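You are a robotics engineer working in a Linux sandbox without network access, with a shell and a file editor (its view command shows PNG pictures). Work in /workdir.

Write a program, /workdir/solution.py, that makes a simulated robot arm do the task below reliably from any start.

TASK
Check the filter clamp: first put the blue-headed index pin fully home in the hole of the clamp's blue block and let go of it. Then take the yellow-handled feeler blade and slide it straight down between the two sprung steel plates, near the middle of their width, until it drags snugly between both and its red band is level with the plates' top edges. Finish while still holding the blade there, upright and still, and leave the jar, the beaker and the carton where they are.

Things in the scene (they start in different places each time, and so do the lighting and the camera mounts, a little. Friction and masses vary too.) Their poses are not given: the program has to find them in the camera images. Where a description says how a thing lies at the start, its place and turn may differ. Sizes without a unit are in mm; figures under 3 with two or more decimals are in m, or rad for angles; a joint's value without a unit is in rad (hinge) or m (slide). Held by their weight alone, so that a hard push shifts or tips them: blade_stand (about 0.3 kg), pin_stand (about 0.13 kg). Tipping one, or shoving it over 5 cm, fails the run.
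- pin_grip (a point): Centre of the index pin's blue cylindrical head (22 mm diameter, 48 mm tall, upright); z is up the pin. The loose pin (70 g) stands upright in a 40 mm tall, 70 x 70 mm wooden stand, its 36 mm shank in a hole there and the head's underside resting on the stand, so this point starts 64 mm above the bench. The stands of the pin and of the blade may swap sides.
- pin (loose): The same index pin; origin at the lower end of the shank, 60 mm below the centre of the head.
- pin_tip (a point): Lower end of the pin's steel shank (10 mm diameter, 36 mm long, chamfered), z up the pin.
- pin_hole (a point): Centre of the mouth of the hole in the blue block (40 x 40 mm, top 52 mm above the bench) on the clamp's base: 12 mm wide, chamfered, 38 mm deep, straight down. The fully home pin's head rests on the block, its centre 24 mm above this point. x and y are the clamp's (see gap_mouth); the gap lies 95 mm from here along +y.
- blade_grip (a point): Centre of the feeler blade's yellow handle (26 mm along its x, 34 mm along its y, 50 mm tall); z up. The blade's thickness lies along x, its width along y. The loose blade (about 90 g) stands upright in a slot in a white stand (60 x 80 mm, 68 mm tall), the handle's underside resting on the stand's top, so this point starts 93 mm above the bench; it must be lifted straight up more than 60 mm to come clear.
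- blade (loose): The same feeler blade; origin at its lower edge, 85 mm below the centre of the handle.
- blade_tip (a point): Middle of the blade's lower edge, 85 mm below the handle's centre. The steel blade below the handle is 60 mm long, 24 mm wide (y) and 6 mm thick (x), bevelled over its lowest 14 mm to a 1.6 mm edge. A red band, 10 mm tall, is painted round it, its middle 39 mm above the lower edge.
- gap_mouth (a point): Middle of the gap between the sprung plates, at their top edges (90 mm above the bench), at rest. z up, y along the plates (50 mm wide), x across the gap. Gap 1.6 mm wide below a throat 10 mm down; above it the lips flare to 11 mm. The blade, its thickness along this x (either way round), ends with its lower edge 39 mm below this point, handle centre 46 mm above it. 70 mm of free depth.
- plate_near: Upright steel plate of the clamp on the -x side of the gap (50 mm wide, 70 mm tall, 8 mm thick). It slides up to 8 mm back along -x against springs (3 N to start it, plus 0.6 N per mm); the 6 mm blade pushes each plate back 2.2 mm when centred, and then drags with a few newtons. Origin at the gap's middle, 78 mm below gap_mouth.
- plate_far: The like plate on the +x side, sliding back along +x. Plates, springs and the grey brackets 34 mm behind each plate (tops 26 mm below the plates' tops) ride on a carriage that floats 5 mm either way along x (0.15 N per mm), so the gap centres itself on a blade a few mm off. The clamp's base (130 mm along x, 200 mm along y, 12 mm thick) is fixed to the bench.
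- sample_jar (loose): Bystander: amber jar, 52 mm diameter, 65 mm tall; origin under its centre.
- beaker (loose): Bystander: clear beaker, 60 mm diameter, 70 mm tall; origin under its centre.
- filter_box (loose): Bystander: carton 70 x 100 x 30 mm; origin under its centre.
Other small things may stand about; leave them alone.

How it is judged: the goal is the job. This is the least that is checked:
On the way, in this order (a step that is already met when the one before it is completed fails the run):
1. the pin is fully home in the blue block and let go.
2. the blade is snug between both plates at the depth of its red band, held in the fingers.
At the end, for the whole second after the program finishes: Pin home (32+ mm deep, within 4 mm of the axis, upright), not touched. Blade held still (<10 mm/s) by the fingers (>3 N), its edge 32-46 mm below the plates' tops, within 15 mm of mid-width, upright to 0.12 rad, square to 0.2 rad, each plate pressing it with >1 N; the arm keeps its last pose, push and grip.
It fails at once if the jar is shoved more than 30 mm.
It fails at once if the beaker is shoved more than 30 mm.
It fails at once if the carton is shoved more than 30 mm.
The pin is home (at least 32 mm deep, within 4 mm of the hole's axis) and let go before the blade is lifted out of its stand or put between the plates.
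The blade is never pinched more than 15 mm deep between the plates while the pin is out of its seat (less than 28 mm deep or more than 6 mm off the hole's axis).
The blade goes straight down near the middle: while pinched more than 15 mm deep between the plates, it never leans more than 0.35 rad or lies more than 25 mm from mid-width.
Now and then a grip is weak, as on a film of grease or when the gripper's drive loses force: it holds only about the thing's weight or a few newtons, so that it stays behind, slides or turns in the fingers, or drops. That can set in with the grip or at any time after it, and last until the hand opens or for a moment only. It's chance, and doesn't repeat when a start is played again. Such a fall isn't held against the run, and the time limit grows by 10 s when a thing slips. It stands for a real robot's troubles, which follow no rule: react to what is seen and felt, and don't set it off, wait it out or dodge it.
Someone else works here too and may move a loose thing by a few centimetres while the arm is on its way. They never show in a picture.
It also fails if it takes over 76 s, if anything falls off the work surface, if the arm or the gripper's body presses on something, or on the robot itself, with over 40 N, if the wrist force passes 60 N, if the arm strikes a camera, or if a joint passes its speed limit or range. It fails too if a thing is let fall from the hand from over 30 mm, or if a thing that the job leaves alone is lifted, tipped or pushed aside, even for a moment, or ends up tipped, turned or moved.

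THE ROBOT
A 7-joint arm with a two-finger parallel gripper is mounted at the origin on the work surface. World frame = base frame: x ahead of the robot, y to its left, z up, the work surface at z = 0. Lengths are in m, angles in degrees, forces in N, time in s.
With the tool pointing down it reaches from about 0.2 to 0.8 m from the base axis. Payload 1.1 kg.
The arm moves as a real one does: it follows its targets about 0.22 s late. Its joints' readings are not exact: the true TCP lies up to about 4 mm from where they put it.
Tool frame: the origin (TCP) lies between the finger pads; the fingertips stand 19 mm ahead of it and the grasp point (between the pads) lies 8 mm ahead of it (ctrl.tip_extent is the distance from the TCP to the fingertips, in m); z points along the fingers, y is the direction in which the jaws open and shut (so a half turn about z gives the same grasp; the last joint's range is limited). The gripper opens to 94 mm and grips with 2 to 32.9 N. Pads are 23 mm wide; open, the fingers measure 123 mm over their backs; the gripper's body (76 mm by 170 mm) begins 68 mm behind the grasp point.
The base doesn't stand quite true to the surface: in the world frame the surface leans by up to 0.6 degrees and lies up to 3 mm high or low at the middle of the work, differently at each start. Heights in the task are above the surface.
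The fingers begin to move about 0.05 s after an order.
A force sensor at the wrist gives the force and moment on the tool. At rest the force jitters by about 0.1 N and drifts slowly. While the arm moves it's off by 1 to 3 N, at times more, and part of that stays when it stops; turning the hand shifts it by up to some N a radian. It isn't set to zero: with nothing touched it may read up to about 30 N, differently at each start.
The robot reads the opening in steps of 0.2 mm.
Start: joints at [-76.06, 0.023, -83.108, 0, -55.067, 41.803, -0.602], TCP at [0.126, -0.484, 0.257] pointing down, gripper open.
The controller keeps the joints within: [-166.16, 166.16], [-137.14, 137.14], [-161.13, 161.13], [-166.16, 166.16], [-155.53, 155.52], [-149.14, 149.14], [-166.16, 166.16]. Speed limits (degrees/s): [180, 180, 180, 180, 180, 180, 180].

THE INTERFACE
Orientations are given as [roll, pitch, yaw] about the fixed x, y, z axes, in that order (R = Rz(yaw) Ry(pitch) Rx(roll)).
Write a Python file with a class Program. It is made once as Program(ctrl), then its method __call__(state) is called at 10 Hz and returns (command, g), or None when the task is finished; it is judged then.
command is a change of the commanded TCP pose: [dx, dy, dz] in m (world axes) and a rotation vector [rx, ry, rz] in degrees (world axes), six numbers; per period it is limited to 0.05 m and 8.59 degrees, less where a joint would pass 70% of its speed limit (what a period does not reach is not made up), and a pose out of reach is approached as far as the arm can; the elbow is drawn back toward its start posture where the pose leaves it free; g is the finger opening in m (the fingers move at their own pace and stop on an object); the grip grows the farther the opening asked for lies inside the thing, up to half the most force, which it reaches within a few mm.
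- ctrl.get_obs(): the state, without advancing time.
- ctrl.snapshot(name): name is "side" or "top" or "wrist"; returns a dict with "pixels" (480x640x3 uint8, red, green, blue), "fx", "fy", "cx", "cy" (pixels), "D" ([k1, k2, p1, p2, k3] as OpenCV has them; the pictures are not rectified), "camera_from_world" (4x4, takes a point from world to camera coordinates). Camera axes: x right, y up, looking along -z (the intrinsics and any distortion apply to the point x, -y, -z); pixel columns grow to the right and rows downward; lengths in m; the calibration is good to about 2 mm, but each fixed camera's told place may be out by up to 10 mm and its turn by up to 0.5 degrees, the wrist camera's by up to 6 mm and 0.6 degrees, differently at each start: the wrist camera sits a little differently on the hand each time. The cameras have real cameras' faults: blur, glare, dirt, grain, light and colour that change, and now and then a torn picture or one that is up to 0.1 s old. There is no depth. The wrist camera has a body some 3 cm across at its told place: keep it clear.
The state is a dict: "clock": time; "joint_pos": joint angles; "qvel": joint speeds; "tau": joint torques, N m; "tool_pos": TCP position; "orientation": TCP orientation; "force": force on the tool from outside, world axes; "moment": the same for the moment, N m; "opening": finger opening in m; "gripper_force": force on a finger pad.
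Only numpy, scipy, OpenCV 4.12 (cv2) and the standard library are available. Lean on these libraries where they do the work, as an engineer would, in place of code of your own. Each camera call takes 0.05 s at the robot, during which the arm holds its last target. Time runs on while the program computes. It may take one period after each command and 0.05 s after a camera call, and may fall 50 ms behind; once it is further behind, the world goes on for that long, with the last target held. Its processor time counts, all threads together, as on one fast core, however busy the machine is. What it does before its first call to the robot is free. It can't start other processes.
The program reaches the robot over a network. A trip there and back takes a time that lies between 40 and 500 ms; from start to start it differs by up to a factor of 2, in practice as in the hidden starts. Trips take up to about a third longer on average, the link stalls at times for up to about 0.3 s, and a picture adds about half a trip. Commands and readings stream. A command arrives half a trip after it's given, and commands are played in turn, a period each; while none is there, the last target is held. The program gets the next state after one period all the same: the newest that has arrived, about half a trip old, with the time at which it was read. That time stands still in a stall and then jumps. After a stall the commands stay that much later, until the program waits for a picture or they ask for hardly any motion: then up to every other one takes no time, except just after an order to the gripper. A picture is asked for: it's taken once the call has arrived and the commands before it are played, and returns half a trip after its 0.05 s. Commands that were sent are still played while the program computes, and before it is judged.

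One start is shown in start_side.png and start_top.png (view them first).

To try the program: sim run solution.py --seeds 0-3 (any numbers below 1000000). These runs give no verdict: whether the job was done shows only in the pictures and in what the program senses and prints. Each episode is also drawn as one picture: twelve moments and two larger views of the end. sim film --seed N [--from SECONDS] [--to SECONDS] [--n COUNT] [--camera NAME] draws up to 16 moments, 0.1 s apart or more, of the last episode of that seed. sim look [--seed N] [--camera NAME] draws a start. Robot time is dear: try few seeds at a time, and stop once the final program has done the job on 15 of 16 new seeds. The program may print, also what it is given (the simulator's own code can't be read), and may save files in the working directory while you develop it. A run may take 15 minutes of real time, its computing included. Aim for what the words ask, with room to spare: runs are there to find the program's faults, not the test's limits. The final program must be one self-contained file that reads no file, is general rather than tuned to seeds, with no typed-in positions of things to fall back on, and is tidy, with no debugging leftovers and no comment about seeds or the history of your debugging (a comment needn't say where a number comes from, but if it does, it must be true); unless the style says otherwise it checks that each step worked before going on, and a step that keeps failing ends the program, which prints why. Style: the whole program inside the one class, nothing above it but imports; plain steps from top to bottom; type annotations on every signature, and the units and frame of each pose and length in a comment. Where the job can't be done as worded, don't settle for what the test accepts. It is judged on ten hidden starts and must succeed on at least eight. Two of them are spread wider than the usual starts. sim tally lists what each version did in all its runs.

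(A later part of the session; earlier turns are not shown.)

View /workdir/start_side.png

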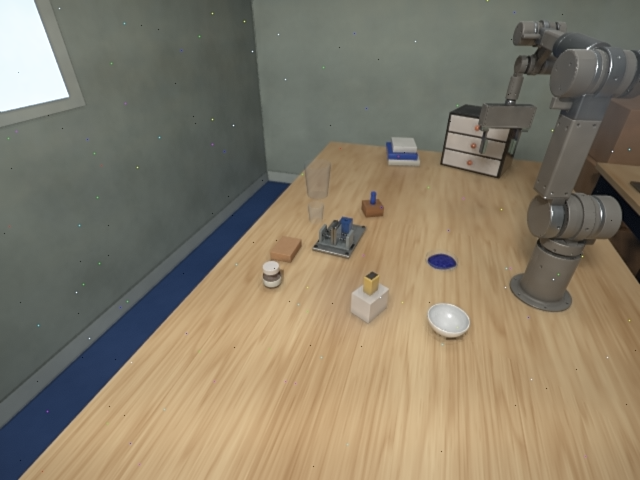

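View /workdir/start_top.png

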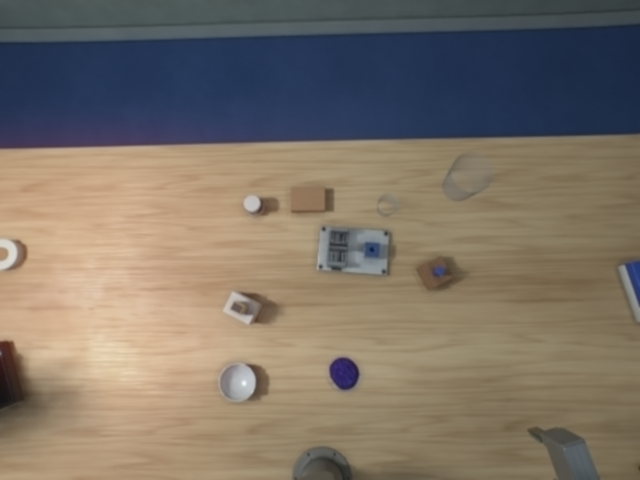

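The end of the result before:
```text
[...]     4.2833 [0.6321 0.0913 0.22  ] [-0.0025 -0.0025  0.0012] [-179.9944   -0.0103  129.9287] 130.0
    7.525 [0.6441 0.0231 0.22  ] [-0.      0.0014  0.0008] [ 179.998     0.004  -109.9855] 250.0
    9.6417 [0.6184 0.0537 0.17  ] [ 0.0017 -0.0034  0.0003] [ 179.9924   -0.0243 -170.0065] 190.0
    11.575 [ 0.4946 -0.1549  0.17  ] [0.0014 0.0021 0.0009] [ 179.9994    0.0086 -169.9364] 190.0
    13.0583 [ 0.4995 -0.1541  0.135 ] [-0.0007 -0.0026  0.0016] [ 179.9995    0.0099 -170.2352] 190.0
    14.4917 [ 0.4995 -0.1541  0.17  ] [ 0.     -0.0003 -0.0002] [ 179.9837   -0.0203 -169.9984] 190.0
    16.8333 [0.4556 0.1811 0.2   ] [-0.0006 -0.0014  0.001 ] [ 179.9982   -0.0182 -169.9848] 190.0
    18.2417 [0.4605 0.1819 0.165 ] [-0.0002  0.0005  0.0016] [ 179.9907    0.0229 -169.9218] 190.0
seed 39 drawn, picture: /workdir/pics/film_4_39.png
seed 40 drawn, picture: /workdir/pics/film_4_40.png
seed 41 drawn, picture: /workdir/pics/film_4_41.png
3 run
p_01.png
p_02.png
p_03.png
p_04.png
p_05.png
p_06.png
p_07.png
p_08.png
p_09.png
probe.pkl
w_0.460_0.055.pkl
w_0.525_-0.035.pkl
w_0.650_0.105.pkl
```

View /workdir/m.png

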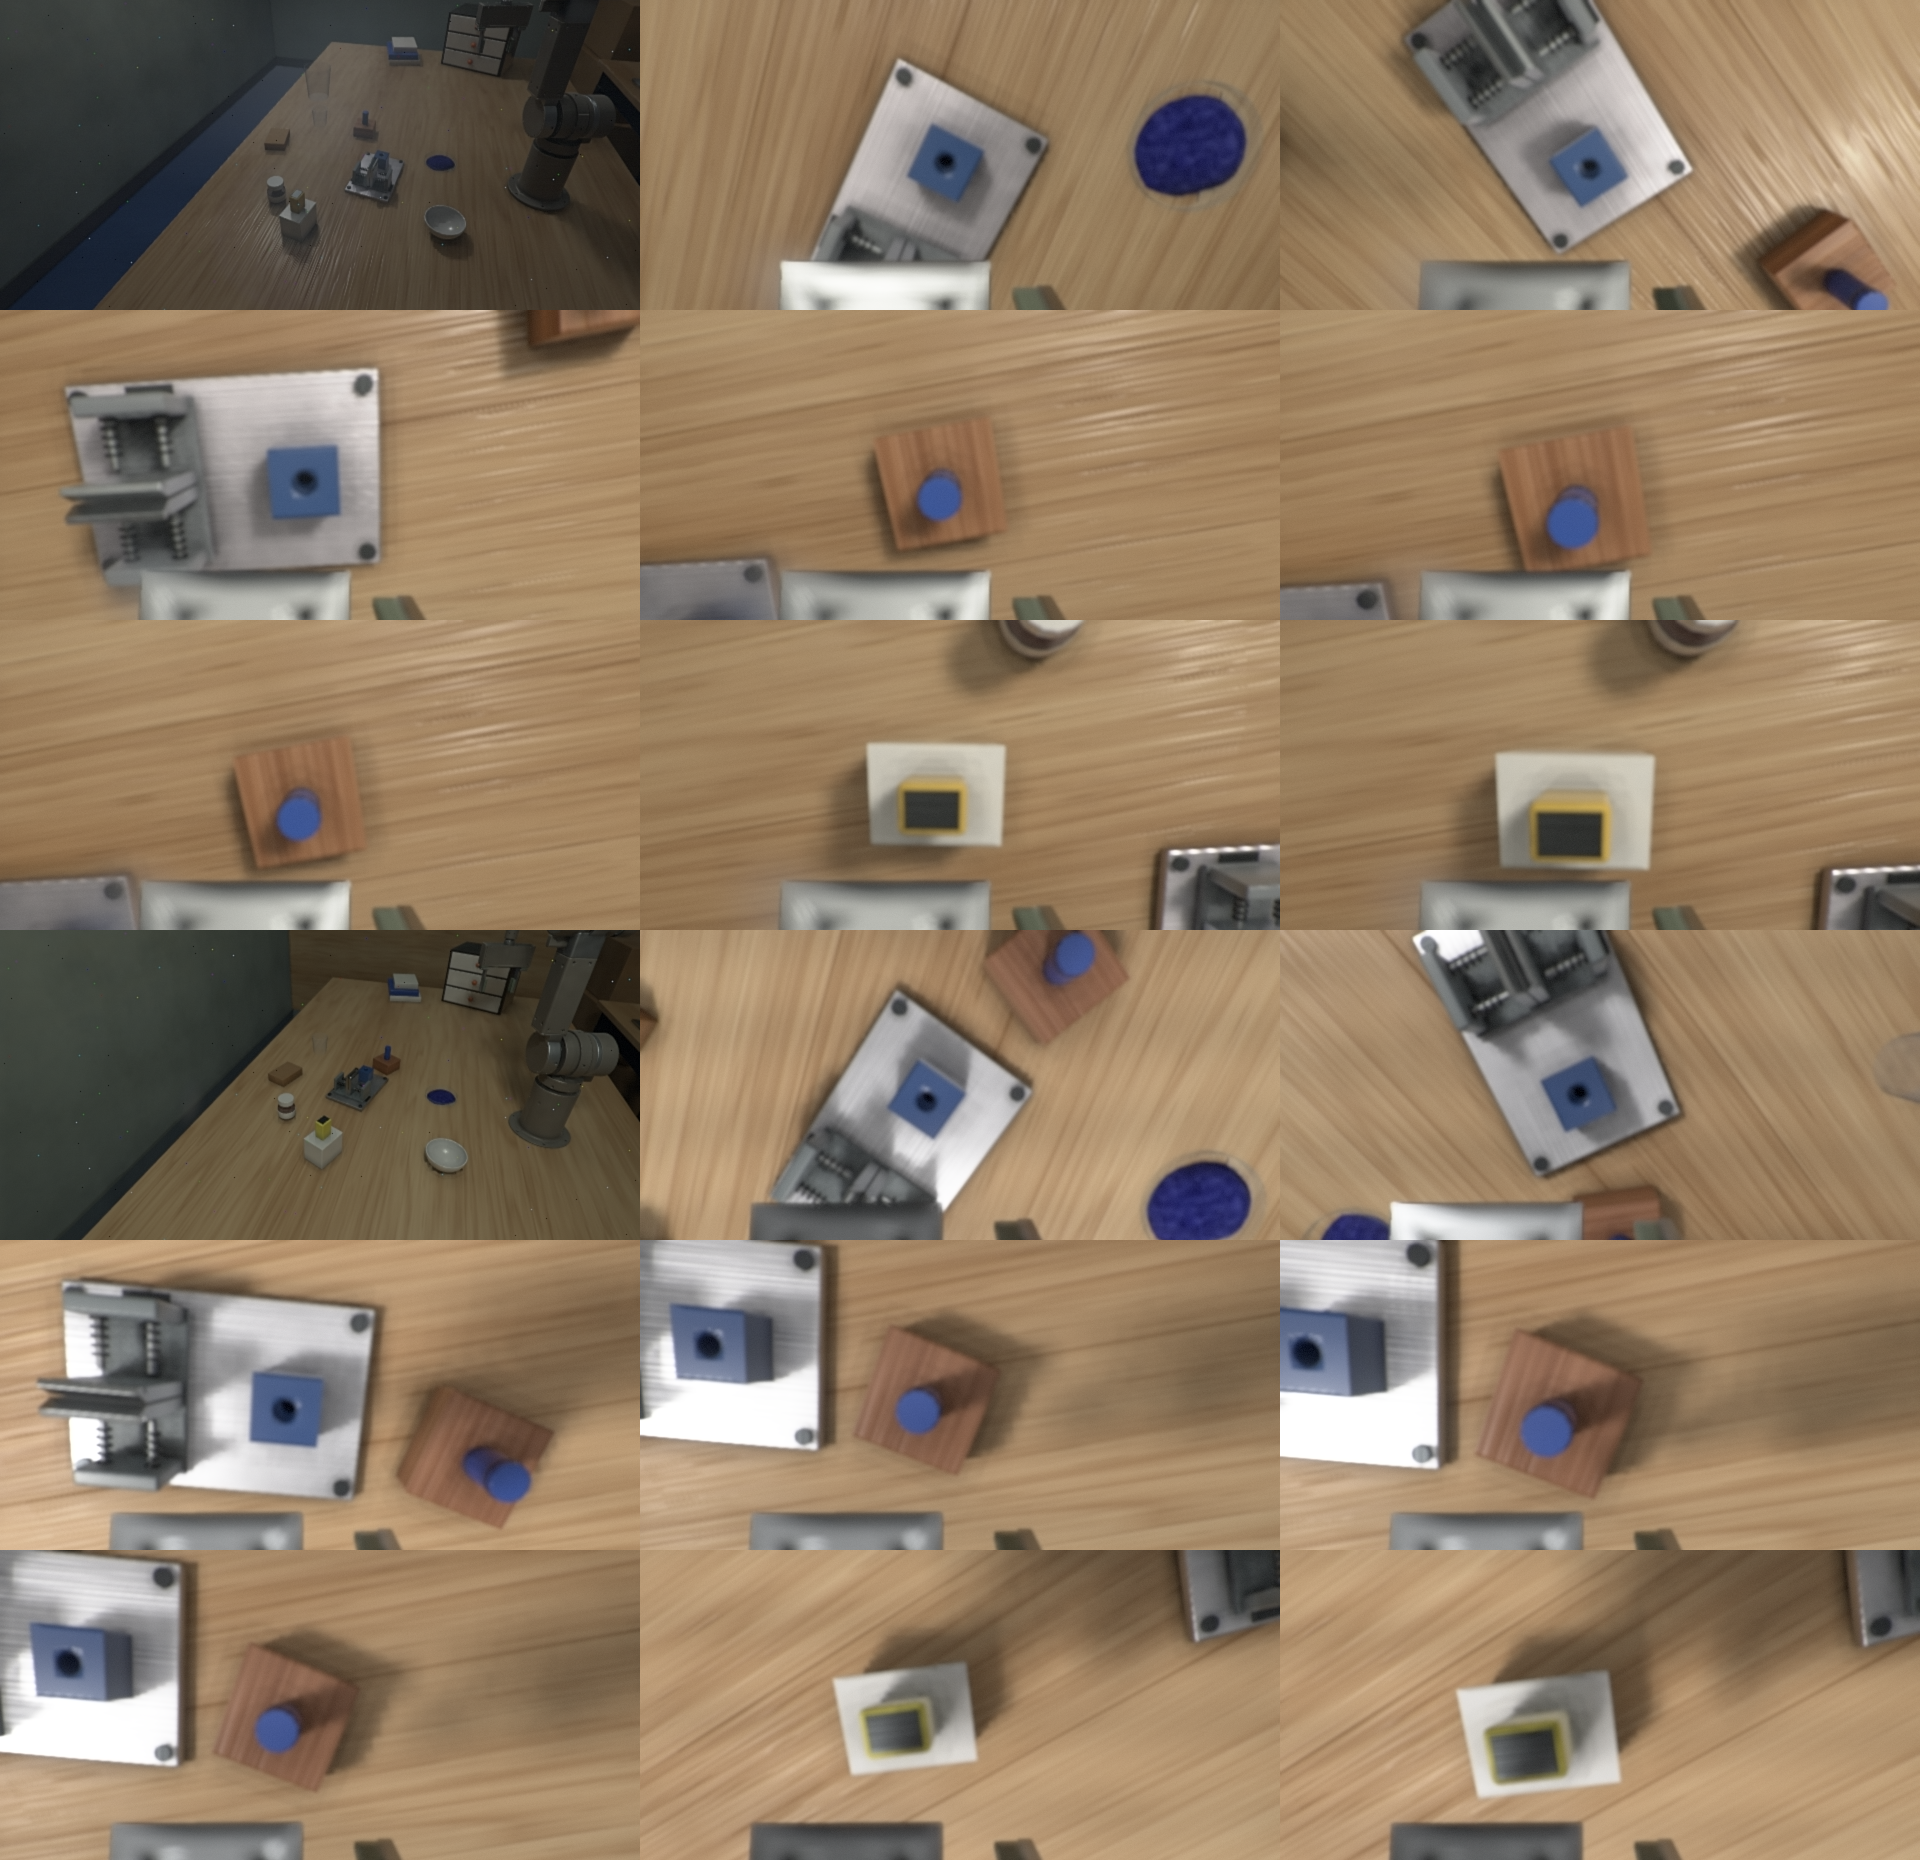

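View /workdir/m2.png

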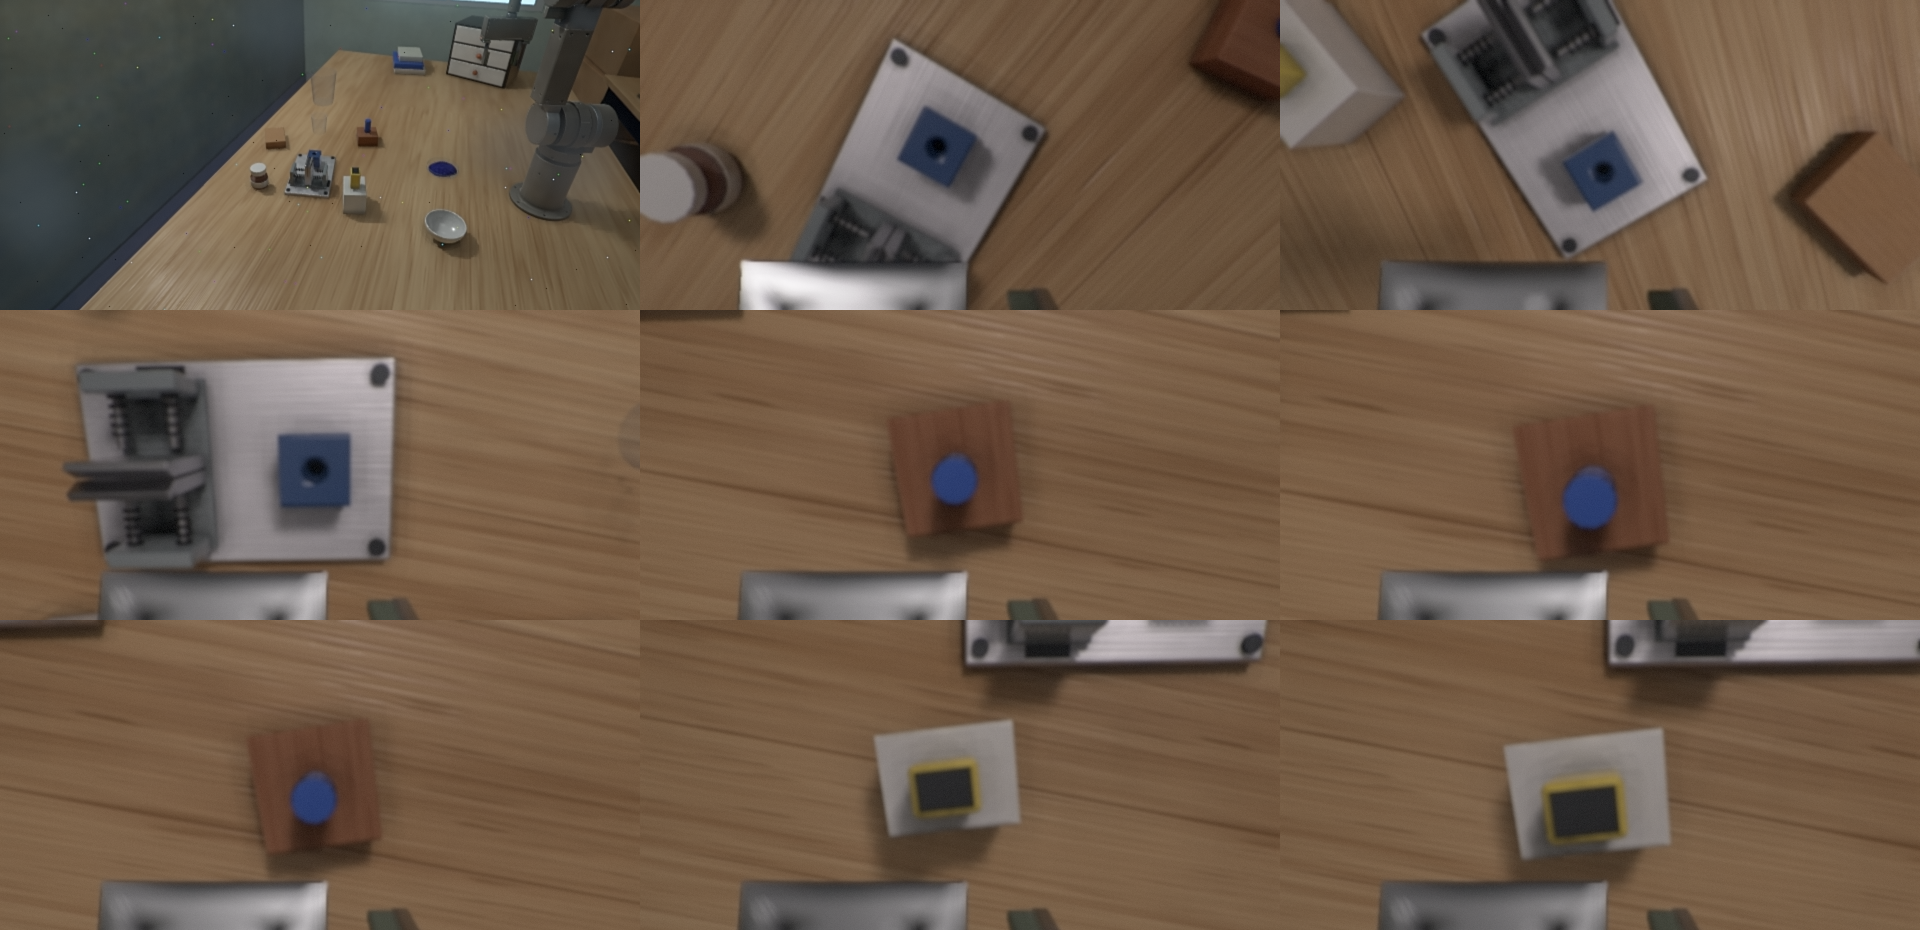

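```bash
cd /workdir; cat > fit.py <<'E'
import numpy as np, cv2, pickle, glob, time
from scipy.spatial.transform import Rotation as R
from scipy.optimize import least_squares
np.set_printoptions(precision=2,suppress=True,linewidth=170)
def T6(p):
    T=np.eye(4);T[:3,:3]=R.from_rotvec(p[3:]).as_matrix();T[:3,3]=p[:3];return T
def project(pic,P,mount=np.eye(4)):
    T=mount@pic['camera_from_world']; c=P@T[:3,:3].T+T[:3,3]
    x=c[...,0]/-c[...,2]; y=c[...,1]/c[...,2]; r=x*x+y*y; D=pic['D']; k=1+r*(D[0]+r*(D[1]+r*D[4]))
    return np.stack([pic['fx']*x*k+pic['cx'],pic['fy']*y*k+pic['cy']],-1)
def rect(w,l,z,sign,y0=0,step=.003):
    rows=[]
    for s in(-1,1):
        rows+=[(s*w/2,y0+y,z,s,0,sign) for y in np.arange(-l/2+.004,l/2-.003,step)]
        rows+=[(x,y0+s*l/2,z,0,s,sign) for x in np.arange(-w/2+.004,w/2-.003,step)]
    return np.array(rows)
a=np.linspace(0,2*np.pi,36,endpoint=False)
import sys
Y0=float(sys.argv[1]) if len(sys.argv)>1 else .045
base=rect(.13,.2,.012,1,Y0,.005)
M={'clamp':np.vstack([rect(.04,.04,.052,1,0,.002),base[base[:,1]<.05]]),
 'pin':np.c_[.011*np.cos(a),.011*np.sin(a),a*0+.088,np.cos(a),np.sin(a),a*0+1],
 'blade':np.vstack([rect(.06,.08,.068,1),rect(.026,.034,.118,-1,0,.002)])}
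def place(pose,P): return R.from_euler('zyx',pose[3:]).apply(P)+pose[:3]
def edges(pic,m,pose,mount,reach):
    P=place(pose,m[:,:3]); N=place(pose,m[:,:3]+np.c_[m[:,3:5],0*m[:,0]])-P
    uv=project(pic,P,mount); t=project(pic,P+1e-3*np.cross(N,[0,0,1]),mount)-uv
    n=t[:,::-1]*[-1,1]; n/=np.linalg.norm(n,axis=1)[:,None]
    n*=np.sign(((project(pic,P+1e-3*N,mount)-uv)*n).sum(1))[:,None]
    eye=np.linalg.inv(mount@pic['camera_from_world'])[:3,3]
    s=np.arange(-reach-3,reach+3.1,.5)
    g=(uv[:,None]+s[None,:,None]*n[:,None]).astype(np.float32)
    im=cv2.GaussianBlur(pic['pixels'].astype(np.float32),(0,0),1.0)
    p=cv2.remap(im,g,None,cv2.INTER_LINEAR)
    k=(p[:,-4:,2].sum(1)+1)/(p[:,-4:,0].sum(1)+1)
    f=(p[...,2]-k[:,None]*p[...,0])*m[:,5:6]
    d=(f[:,:-4]-f[:,4:])/2; s=s[2:-2]
    i=d[:,1:-1].argmax(1)+1; r=np.arange(len(i)); a,b,c=d[r,i-1],d[r,i],d[r,i+1]
    off=s[i]+.25*np.clip((a-c)/np.minimum(a-2*b+c,-1e-6),-2,2)
    vis=(((eye-P)*N).sum(1)<.002)&(g[...,1].max(1)<250)&(g.min((1,2))>2)&(g[...,0].max(1)<637)
    ok=vis&(b>1.5)&(b>=a)&(b>=c)
    return m[ok,:3],(uv+off[:,None]*n)[ok],n[ok],vis.sum()
def fit(pics,kind,pose,mount6,sig,reaches=(12,5,3)):
    x0=np.r_[pose,mount6]; x=x0.copy(); free=sig>0
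    for reach in reaches:
        E=[edges(p,M[kind],x[:6],T6(x[6:]),reach) for p in pics]
        def res(v,raw=False):
            y=x0.copy(); y[free]+=v*sig[free]; T=T6(y[6:])
            r=[((project(p,place(y[:6],P),T)-uv)*n).sum(1) for p,(P,uv,n,_) in zip(pics,E)]
            return r if raw else np.r_[np.concatenate(r)/1.0,v*2]
        sol=least_squares(res,(x-x0)[free]/sig[free],loss='soft_l1',f_scale=reach/6,max_nfev=15)
        x[free]=x0[free]+sol.x*sig[free]
    r=res(sol.x,True)
    return x,r,E
def search(pic,kind,c,centre,yaws,mount,zb=0):
    z={'clamp':.052,'pin':.088,'blade':.068}[kind]+zb; half={'clamp':.035,'pin':.025,'blade':.055}[kind]
    a=np.arange(-.06-half,.06+half,c); X,Y=np.meshgrid(centre[0]+a,centre[1]+a,indexing='ij')
    L=np.log(cv2.GaussianBlur(pic['pixels'][:250].astype(np.float32),(0,0),1.5)+8)
    o=cv2.remap(L[...,2]-L[...,0],project(pic,np.dstack([X,Y,X*0+z]),mount).astype(np.float32),None,cv2.INTER_LINEAR,borderMode=cv2.BORDER_REPLICATE)
    n=int(half/c); a=np.arange(-n,n+1)*c; U,V=np.meshgrid(a,a,indexing='ij'); best=(-1,)
    for yaw in yaws:
        x=U*np.cos(yaw)+V*np.sin(yaw); y=-U*np.sin(yaw)+V*np.cos(yaw); box=lambda w,l:((abs(x)<w/2)&(abs(y)<l/2))*1.
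        t={'clamp':box(.04,.04),'pin':(np.hypot(x,y)<.011)*1.,'blade':box(.06,.08)-box(.034,.044)}[kind]
        _,s,_,(j,i)=cv2.minMaxLoc(cv2.matchTemplate(o,cv2.GaussianBlur(t.astype(np.float32),(0,0),1),cv2.TM_CCOEFF_NORMED))
        best=max(best,(s,X[i+n,j+n],Y[i+n,j+n],yaw))
    return np.array([best[1],best[2],zb,best[3],0,0]),best[0]
def draw(pic,kind,x,E):
    im=cv2.resize(pic['pixels'][:300,:,::-1],None,fx=1.5,fy=1.5)
    for q in E[1]: cv2.circle(im,tuple(np.int32((q+.5)*1.5)),1,(0,255,0),-1)
    for q in project(pic,place(x[:6],M[kind][:,:3]),T6(x[6:])): cv2.circle(im,tuple(np.int32((q+.5)*1.5)),0,(0,0,255),-1)
    return im[:,200:800]
U=np.array([1e3]*3+[57.3]*3)
if __name__=='__main__':
  ims=[]
  for f in sorted(glob.glob('d/w_*')):
    L,S,(c,p,b)=pickle.load(open(f,'rb')); W=[l[1] for l in L[2:]]
    o=L[-1][2];T=np.eye(4);T[:3,:3]=R.from_euler('xyz',o['orientation'],degrees=True).as_matrix();T[:3,3]=o['tool_pos']
    print(f,'told',(np.linalg.inv(T)@np.linalg.inv(W[-1]['camera_from_world']))[:3,3]*1e3,W[0]['fx'],W[0]['cx'],W[0]['cy'])
    a=np.radians(c[2]); h=c[:2]+.045*np.array([np.sin(a),-np.cos(a)])
    t=time.process_time(); single=[]
    for w in W[:3]:
        q,s=search(w,'clamp',.002,h,a+np.radians([-10,-5,0,5,10]),np.eye(4))
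        x,r,E=fit([w],'clamp',q,np.zeros(6),np.r_[.02,.02,.01,.1,0,0,np.zeros(6)]); print(' single',round(s,2),x[:6]*U,r[0].std().round(2),len(r[0]),E[0][3]); single.append(x)
    x,r,E=fit(W[:3],'clamp',np.mean(single,0)[:6],np.zeros(6),np.r_[.02,.02,.003,.1,.007,.007,[.004]*3,[.007]*3],(16,8,4,3))
    print(' joint',x[:6]*U,x[6:]*U,[(q.std().round(2),len(q)) for q in r],time.process_time()-t)
    for w,e in zip(W,E): ims.append(draw(w,'clamp',x,e))
    m=x[6:]; zb=x[2]
    for w in W[:3]:
        y,r,E=fit([w],'clamp',x[:6],m,np.r_[.02,.02,.01,.1,0,0,np.zeros(6)],(4,3)); print('   check',(y-x)[:6]*U)
    for k,ws,c0,yaws in(('pin',W[3:6],p,[0]),('blade',W[6:8],b,np.radians(np.arange(-90,90,10)))):
        for w in ws:
            q,s=search(w,k,.002,c0,yaws,T6(m),zb)
            x,r,E=fit([w],k,q,m,np.r_[.02,.02,.003 if k=='blade' else 0,.1*(k=='blade'),np.zeros(8)]); print(' ',k,round(s,2),q[:4]*U[:4],x[:6]*U,r[0].std().round(2),len(r[0]),E[0][3])
        ims.append(draw(w,k,x,E[0]))
        x,r,E=fit(ws,k,x[:6],m,np.r_[.02,.02,.02,.1*(k=='blade'),np.zeros(8)]); print('   both',x[:6]*U,[q.std().round(2) for q in r])
  cv2.imwrite('m.png',np.vstack([np.hstack(ims[i::5]) for i in range(5)]))
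E
python3 fit.py
```

View /workdir/m.png

```text
d/w_0.460_0.055.pkl told [ -74.24  -13.33 -132.89] 432.4 320.5 239.9
 single 0.99 [450.1   12.62  -2.75  -7.02   0.     0.  ] 0.28 100 117
 single 0.99 [456.89   9.52  -3.42  -6.71   0.     0.  ] 2.43 95 95
 single 0.99 [452.74   4.42  -1.35  -7.05   0.     0.  ] 0.41 72 97
 joint [454.42  14.06  -2.37  -6.89  -1.22   6.57] [ 2.88  1.56  0.58 -0.38 -0.22 -0.03] [(np.float64(0.53), 133), (np.float64(0.55), 97), (np.float64(0.51), 97)] 0.30528288000000003
   check [-0.03 -0.03 -0.15 -0.03  0.    0.  ]
   check [-0.07 -0.19 -1.06 -0.05  0.    0.  ]
   check [0.07 0.1  0.5  0.05 0.   0.  ]
  pin 0.99 [ 545.   -183.     -2.37    0.  ] [ 544.38 -183.18   -2.37    0.      0.      0.  ] 0.27 22 22
  pin 0.98 [ 545.   -183.     -2.37    0.  ] [ 544.31 -183.31   -2.37    0.      0.      0.  ] 0.23 22 22
  pin 0.98 [ 545.   -183.     -2.37    0.  ] [ 544.35 -183.16   -2.37    0.      0.      0.  ] 0.21 22 22
   both [ 543.9  -182.99   -4.27    0.      0.      0.  ] [np.float64(0.19), np.float64(0.22), np.float64(0.21)]
  blade 0.72 [614.   313.    -2.37 -10.  ] [615.61 311.19   8.5  -10.79   0.     0.  ] 0.89 95 95
  blade 0.57 [618.   313.    -2.37 -10.  ] [616.35 310.99   8.   -10.9    0.     0.  ] 1.31 70 70
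   both [615.61 311.16   8.29 -10.91   0.     0.  ] [np.float64(0.88), np.float64(1.49)]
d/w_0.525_-0.035.pkl told [ -74.52  -13.86 -132.82] 432.4 320.5 239.9
 single 0.98 [526.48 -68.73  -6.64 -15.49   0.     0.  ] 1.34 103 115
 single 0.99 [518.8  -77.82  -7.24 -15.26   0.     0.  ] 1.84 106 117
 single 0.98 [520.68 -74.36  -5.45 -15.34   0.     0.  ] 0.47 72 96
 joint [525.03 -73.05  -6.19 -15.23  -1.47   5.77] [-3.22 -1.14  0.26 -0.53 -0.01 -0.01] [(np.float64(0.44), 131), (np.float64(0.54), 100), (np.float64(0.47), 96)] 0.3369352539999999
   check [ 0.    0.08 -0.7   0.01  0.    0.  ]
   check [-0.13 -0.18 -0.77 -0.13  0.    0.  ]
   check [ 0.08 -0.02  1.06  0.19  0.    0.  ]
  pin 0.99 [ 470.   -190.     -6.19    0.  ] [ 470.08 -190.14   -6.19    0.      0.      0.  ] 0.14 23 23
  pin 0.98 [ 470.   -190.     -6.19    0.  ] [ 469.82 -190.06   -6.19    0.      0.      0.  ] 0.19 22 22
  pin 0.99 [ 470.   -190.     -6.19    0.  ] [ 470.   -190.09   -6.19    0.      0.      0.  ] 0.13 22 22
   both [ 469.92 -190.04   -6.41    0.      0.      0.  ] [np.float64(0.17), np.float64(0.25), np.float64(0.16)]
  blade 0.76 [557.   283.    -6.19 -20.  ] [558.58 281.69  -0.31 -23.06   0.     0.  ] 0.49 110 110
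  blade 0.74 [557.   283.    -6.19 -20.  ] [558.58 281.63  -0.94 -23.11   0.     0.  ] 0.82 105 105
   both [558.59 281.67  -0.6  -23.08   0.     0.  ] [np.float64(0.5), np.float64(0.85)]
d/w_0.650_0.105.pkl told [ -74.69  -13.95 -132.84] 432.4 320.5 239.9
 single 0.98 [666.14  55.97   3.33  10.85   0.     0.  ] 0.3 101 118
 single 0.99 [671.28  54.2    3.02  10.99   0.     0.  ] 1.55 110 110
 single 0.98 [670.    50.9    3.47  10.69   0.     0.  ] 1.01 74 97
 joint [668.55  57.69   3.44  10.83   0.57   5.56] [-0.08  3.88  0.76 -0.72 -0.49 -0.02] [(np.float64(0.55), 135), (np.float64(0.46), 112), (np.float64(0.4), 97)] 0.22099293799999975
   check [ 0.06 -0.03 -0.61 -0.07  0.    0.  ]
   check [ 0.03 -0.06 -0.44 -0.13  0.    0.  ]
   check [-0.07  0.04  0.67  0.11  0.    0.  ]
  pin 0.98 [ 543.   -155.      3.44    0.  ] [ 542.69 -155.85    3.44    0.      0.      0.  ] 0.25 25 25
  pin 0.97 [ 543.   -155.      3.44    0.  ] [ 542.51 -155.92    3.44    0.      0.      0.  ] 0.27 23 23
  pin 0.98 [ 543.   -155.      3.44    0.  ] [ 542.59 -155.79    3.44    0.      0.      0.  ] 0.22 23 23
   both [ 542.82 -155.86    4.6     0.      0.      0.  ] [np.float64(0.26), np.float64(0.32), np.float64(0.27)]
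  blade 0.76 [502.   185.     3.44  20.  ] [504.03 183.8    7.72  16.22   0.     0.  ] 0.41 120 120
  blade 0.71 [502.   185.     3.44  20.  ] [504.02 183.77   6.85  16.2    0.     0.  ] 0.57 120 120
   both [504.02 183.77   7.27  16.2    0.     0.  ] [np.float64(0.43), np.float64(0.57)]
```

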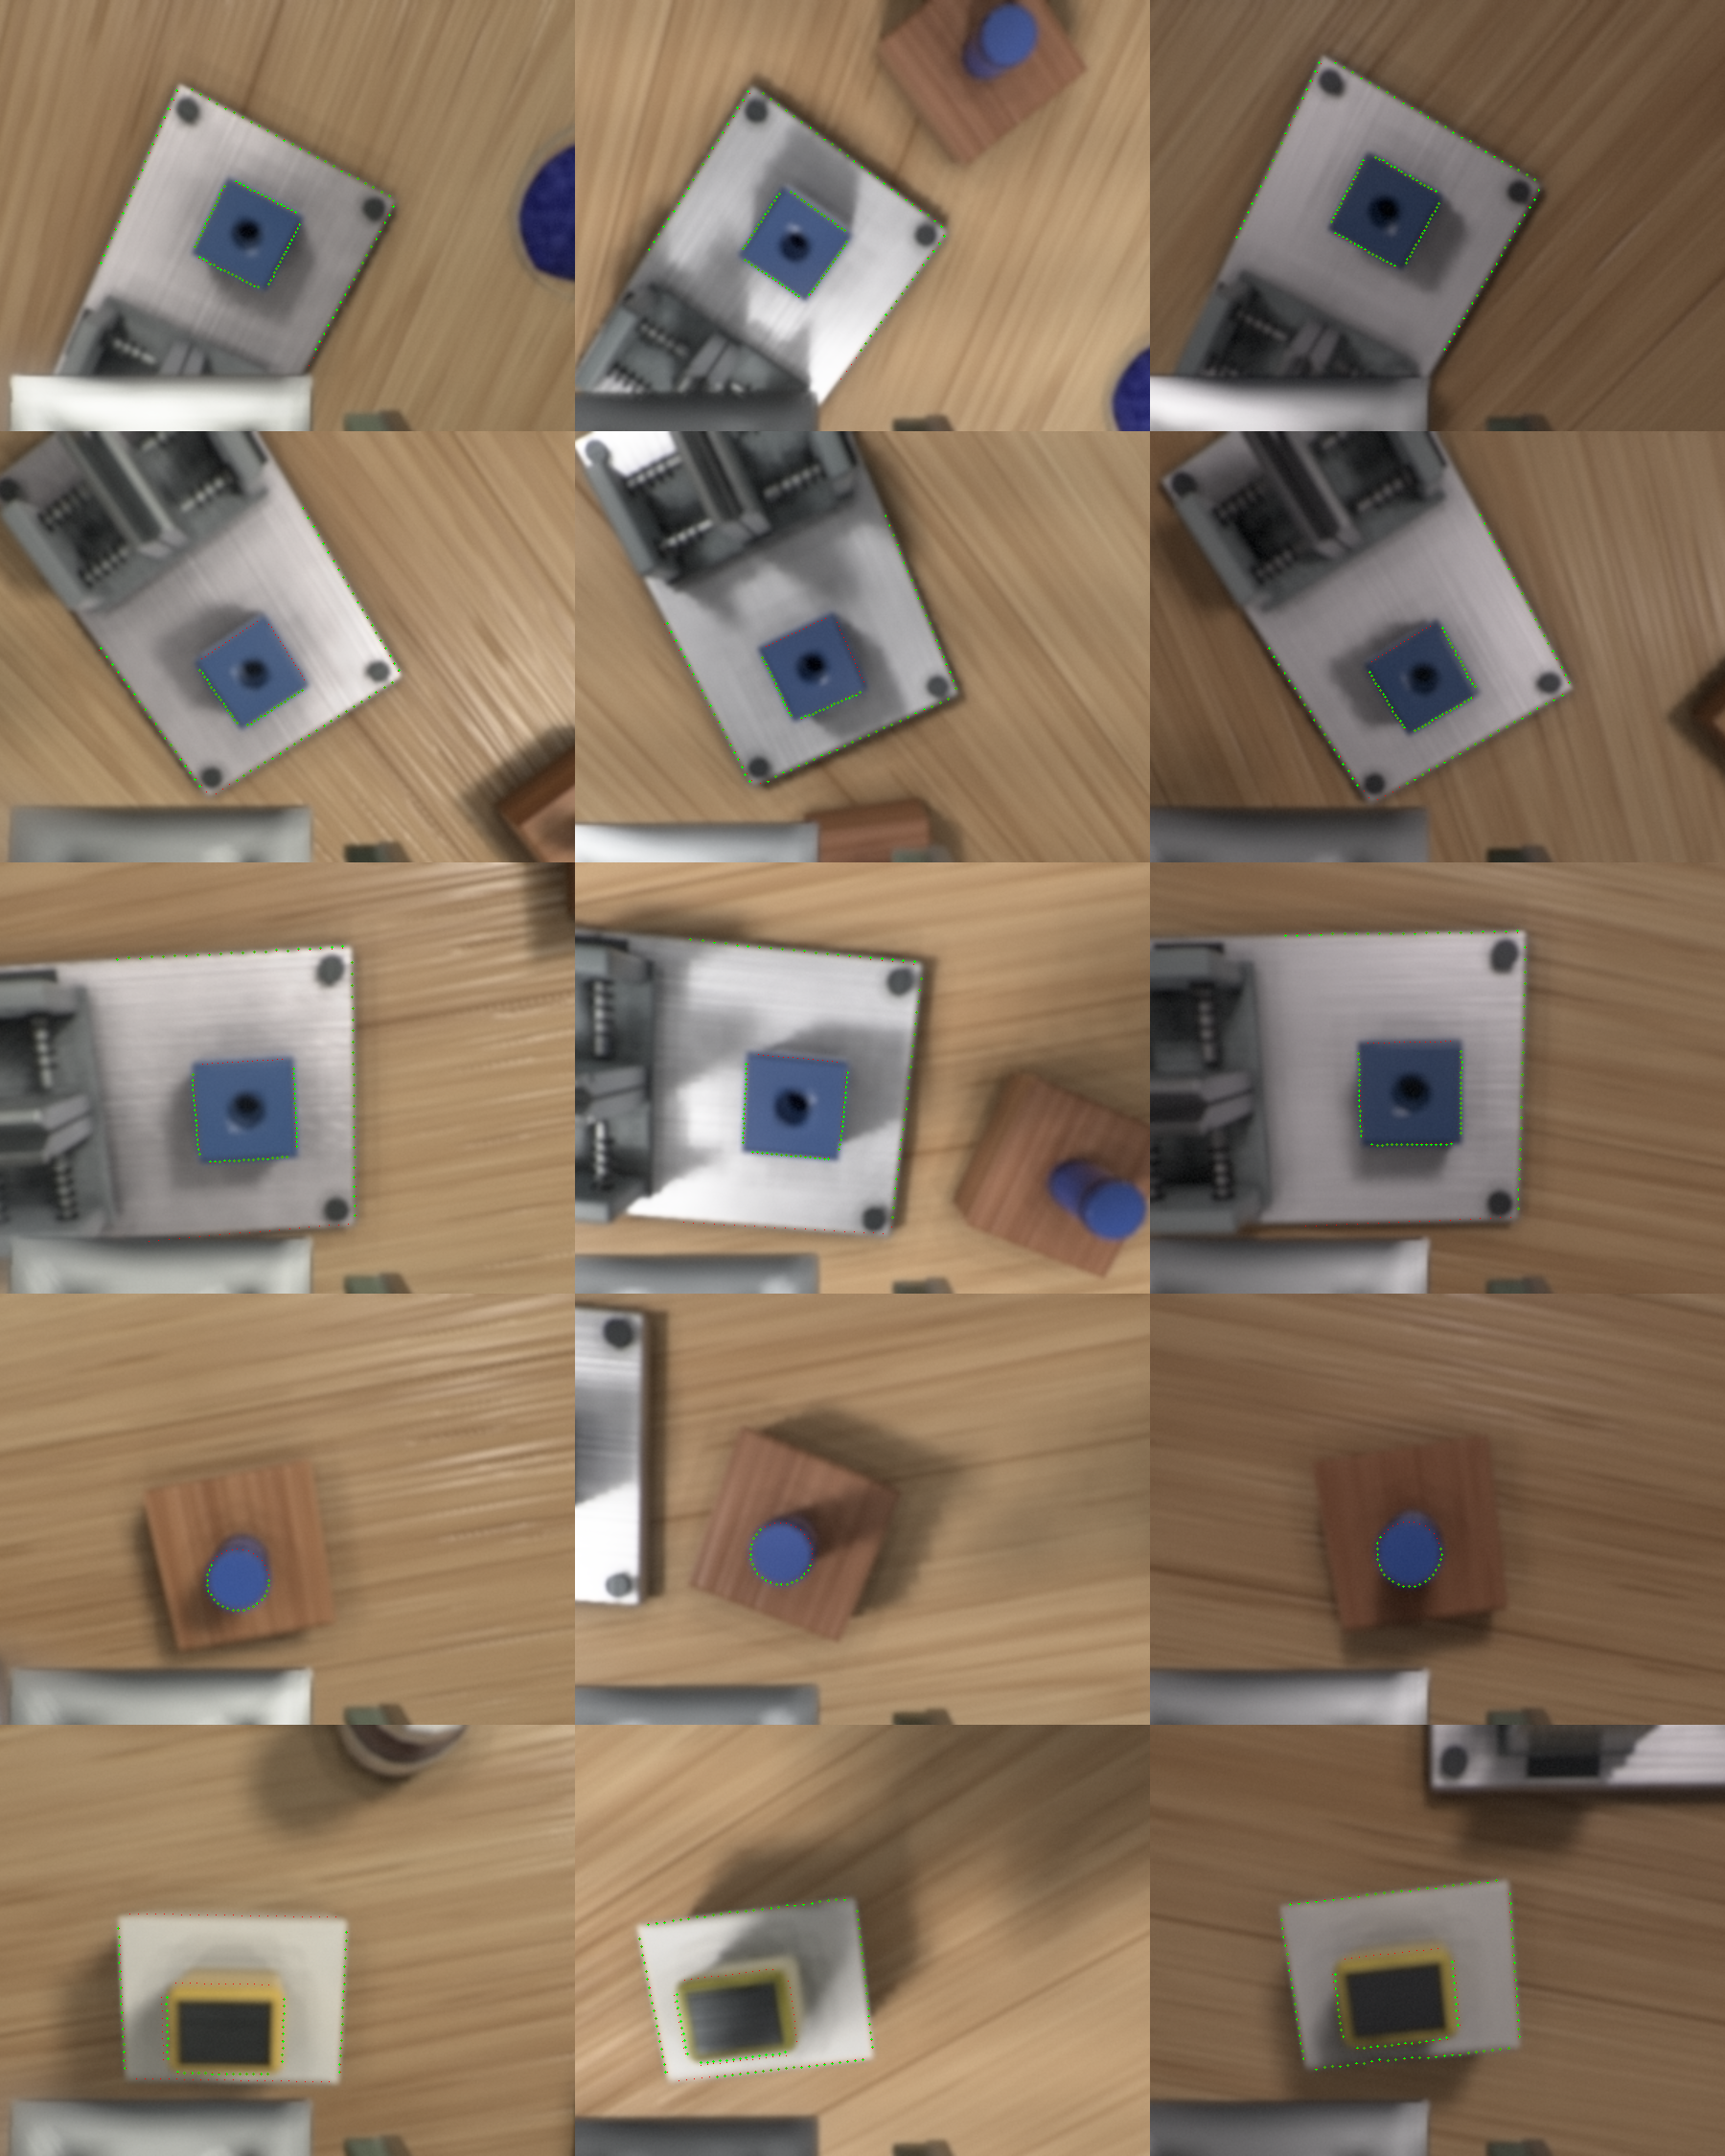

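```bash
cd /workdir; for y in .048 .05; do echo Y0 $y; python3 fit.py $y | grep -E "joint|both"; done
sed -i 's/im=cv2.GaussianBlur(pic\[.pixels.\].astype(np.float32),(0,0),1.0)/im=cv2.GaussianBlur(255*(pic["pixels"].astype(np.float32)\/255)**2.2,(0,0),1.0)/; s/(b>1.5)/(b>.3)/' fit.py; echo gamma; python3 fit.py .05 | grep -E "joint|both|check|blade"
python3 - <<'E'
import pickle,cv2,numpy as np,glob
for f in sorted(glob.glob('d/w_*')):
    im=pickle.load(open(f,'rb'))[0][-1][1]['pixels']
    r={'d/w_0.460_0.055.pkl':210,'d/w_0.525_-0.035.pkl':200,'d/w_0.650_0.105.pkl':190}[f]
    print(im[r,200:290:2].T)
E
```

```text
Y0 .048
 joint [453.97  11.11  -3.32  -7.    -0.75   3.13] [ 3.26  0.85  1.15 -0.25 -0.15 -0.02] [(np.float64(0.36), 132), (np.float64(0.29), 95), (np.float64(0.42), 96)] 0.3023531039999998
   both [ 543.93 -182.88   -5.13    0.      0.      0.  ] [np.float64(0.22), np.float64(0.18), np.float64(0.22)]
   both [615.57 311.27   7.7  -10.86   0.     0.  ] [np.float64(0.86), np.float64(1.38)]
 joint [524.1  -75.99  -6.77 -15.35  -0.44   2.33] [-3.1  -2.07  0.57 -0.36  0.01 -0.  ] [(np.float64(0.26), 113), (np.float64(0.3), 98), (np.float64(0.37), 95)] 0.326852771
   both [ 470.02 -189.92   -7.34    0.      0.      0.  ] [np.float64(0.15), np.float64(0.22), np.float64(0.15)]
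   both [558.67 281.69  -1.05 -23.1    0.     0.  ] [np.float64(0.57), np.float64(0.97)]
 joint [668.91  54.77   2.59  10.79   0.08   2.2 ] [ 0.07  3.18  1.52 -0.6  -0.47 -0.03] [(np.float64(0.32), 133), (np.float64(0.27), 110), (np.float64(0.24), 96)] 0.2766798989999999
   both [ 542.84 -155.81    3.74    0.      0.      0.  ] [np.float64(0.25), np.float64(0.3), np.float64(0.26)]
   both [503.99 183.82   6.35  16.2    0.     0.  ] [np.float64(0.44), np.float64(0.6)]
Y0 .05
 joint [453.64   9.    -2.71  -7.04  -0.31   0.54] [ 3.62  0.35  0.37 -0.11 -0.09 -0.02] [(np.float64(0.26), 115), (np.float64(0.23), 95), (np.float64(0.44), 96)] 0.30041157500000004
   both [ 544.16 -182.75   -4.58    0.      0.      0.  ] [np.float64(0.18), np.float64(0.19), np.float64(0.21)]
   both [615.72 311.36   8.37 -10.87   0.     0.  ] [np.float64(0.85), np.float64(1.31)]
 joint [523.48 -78.02  -5.76 -15.36   0.16   0.05] [-3.11 -2.   -0.25 -0.3   0.   -0.  ] [(np.float64(0.25), 113), (np.float64(0.24), 98), (np.float64(0.35), 95)] 0.3342676320000002
   both [ 470.02 -189.94   -6.3     0.      0.      0.  ] [np.float64(0.18), np.float64(0.2), np.float64(0.16)]
   both [558.61 281.74  -0.27 -23.09   0.     0.  ] [np.float64(0.62), np.float64(0.99)]
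 joint [669.15  52.81   3.74  10.73  -0.15  -0.07] [ 0.26  2.69  0.56 -0.45 -0.44 -0.03] [(np.float64(0.19), 116), (np.float64(0.26), 109), (np.float64(0.19), 96)] 0.221951464
   both [ 542.94 -155.68    4.3     0.      0.      0.  ] [np.float64(0.25), np.float64(0.26), np.float64(0.25)]
   both [504.08 183.92   7.21  16.19   0.     0.  ] [np.float64(0.48), np.float64(0.69)]
gamma
 joint [453.97   9.07  -5.39  -7.19   0.11   1.41] [ 2.23 -2.27  0.32  0.23 -0.29 -0.03] [(np.float64(0.68), 115), (np.float64(0.73), 95), (np.float64(0.94), 96)] 0.26660803899999985
   check [-0.06  0.06 -0.03  0.06  0.    0.  ]
   check [-0.36 -0.53 -2.11  0.14  0.    0.  ]
   check [0.14 0.05 1.07 0.01 0.   0.  ]
   both [ 544.06 -183.17  -11.39    0.      0.      0.  ] [np.float64(0.26), np.float64(0.28), np.float64(0.28)]
  blade 0.71 [614.   313.    -5.39 -10.  ] [616.33 310.89   5.2  -10.71   0.     0.  ] 0.88 95 95
  blade 0.56 [618.   313.    -5.39 -10.  ] [622.7  309.64   5.29 -10.87   0.     0.  ] 1.27 66 95
   both [616.37 310.82   5.43 -10.83   0.     0.  ] [np.float64(0.86), np.float64(1.45)]
 joint [523.55 -77.55  -6.26 -15.3   -0.66  -0.01] [-4.09 -4.18 -0.93  0.03 -0.12 -0.03] [(np.float64(1.07), 113), (np.float64(0.67), 98), (np.float64(0.88), 95)] 0.34355911299999997
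   check [-0.11  0.22  0.21 -0.05  0.    0.  ]
   check [-0.36 -0.47 -2.64  0.05  0.    0.  ]
   check [ 0.16 -0.08  1.08  0.07  0.    0.  ]
   both [ 469.86 -189.4   -13.33    0.      0.      0.  ] [np.float64(0.25), np.float64(0.29), np.float64(0.26)]
  blade 0.75 [557.   283.    -6.26 -20.  ] [558.74 281.88  -3.   -23.06   0.     0.  ] 0.35 110 110
  blade 0.73 [559.   283.    -6.26 -20.  ] [559.26 281.27  -2.05 -23.23   0.     0.  ] 0.47 82 82
   both [558.85 281.68  -2.83 -23.14   0.     0.  ] [np.float64(0.41), np.float64(0.71)]
 joint [669.49  53.13   2.08  10.7    1.14   0.06] [ 0.01 -0.14  0.9  -0.1  -0.44 -0.04] [(np.float64(1.12), 116), (np.float64(1.15), 109), (np.float64(1.08), 113)] 0.2657506559999998
   check [-0.28  0.02 -0.26  0.02  0.    0.  ]
   check [ 0.11 -1.02 -3.    0.1   0.    0.  ]
   check [-0.08  0.21  2.29  0.11  0.    0.  ]
   both [ 543.41 -155.57   -4.1     0.      0.      0.  ] [np.float64(0.21), np.float64(0.27), np.float64(0.34)]
  blade 0.76 [502.   185.     2.08  20.  ] [504.85 183.94   3.7   16.37   0.     0.  ] 0.38 120 120
  blade 0.7 [504.   185.     2.08  20.  ] [505.14 183.92   3.52  16.32   0.     0.  ] 0.49 120 120
   both [505.02 183.94   3.6   16.31   0.     0.  ] [np.float64(0.44), np.float64(0.53)]
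[[101  99  98 100  98  98  97  97  94 117 137 147 141 133 130 126 122 116
  118 115 115 113 115 119 120 129 137 128 104  71  55  50  45  51  50  49
   51  50  49  46  45  48  49  47  47]
 [ 82  80  79  80  79  79  78  79  79 106 130 143 138 130 127 123 120 114
  115 112 112 110 111 114 111 113 118 109  90  64  53  51  46  52  51  51
   52  51  50  47  46  49  50  48  48]
 [ 59  58  57  58  57  57  57  58  59  89 116 131 128 120 118 114 110 105
  106 103 103 101 101 100  88  76  68  60  54  44  45  48  44  50  49  48
   50  49  48  45  44  47  48  46  46]]
[[211 211 205 193 178 156 134 112 106 103 100  93  91  89  85  85  80  78
   74  71  69  67  64  61  58  58  55  54  50  55  50  47  49  48  50  48
   52  69  94 115 123 130 139 144 148]
 [208 208 200 187 171 150 131 113 108 106 103  96  94  91  87  87  83  81
   77  73  71  70  67  63  59  60  57  56  52  57  51  49  50  50  52  49
   52  68  90 109 115 121 129 135 140]
 [200 197 181 151 122 104 102 101 106 107 104  97  95  93  88  88  84  82
   78  74  72  70  67  64  60  61  58  56  52  57  52  49  50  50  52  48
   46  47  51  55  56  67  86 102 113]]
[[127 126 127 122 119 117 113 112 108 101  95  94  86  83  80  76  86 118
  132 138 136 136 132 130 129 127 124 121 117 109  98  94  98 105  95  83
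   59  43  39  42  37  41  41  43  38]
 [101 101 102  97  95  93  90  89  86  80  75  75  67  66  64  62  74 109
  125 131 130 130 126 124 123 121 118 116 112 103  92  86  86  91  82  73
   54  40  38  42  37  41  41  42  38]
 [ 77  77  78  74  72  71  68  68  66  60  56  57  50  50  49  48  63 102
  120 128 127 128 124 122 121 119 116 114 110 101  87  73  60  54  45  46
   40  36  38  43  38  42  42  44  39]]
```

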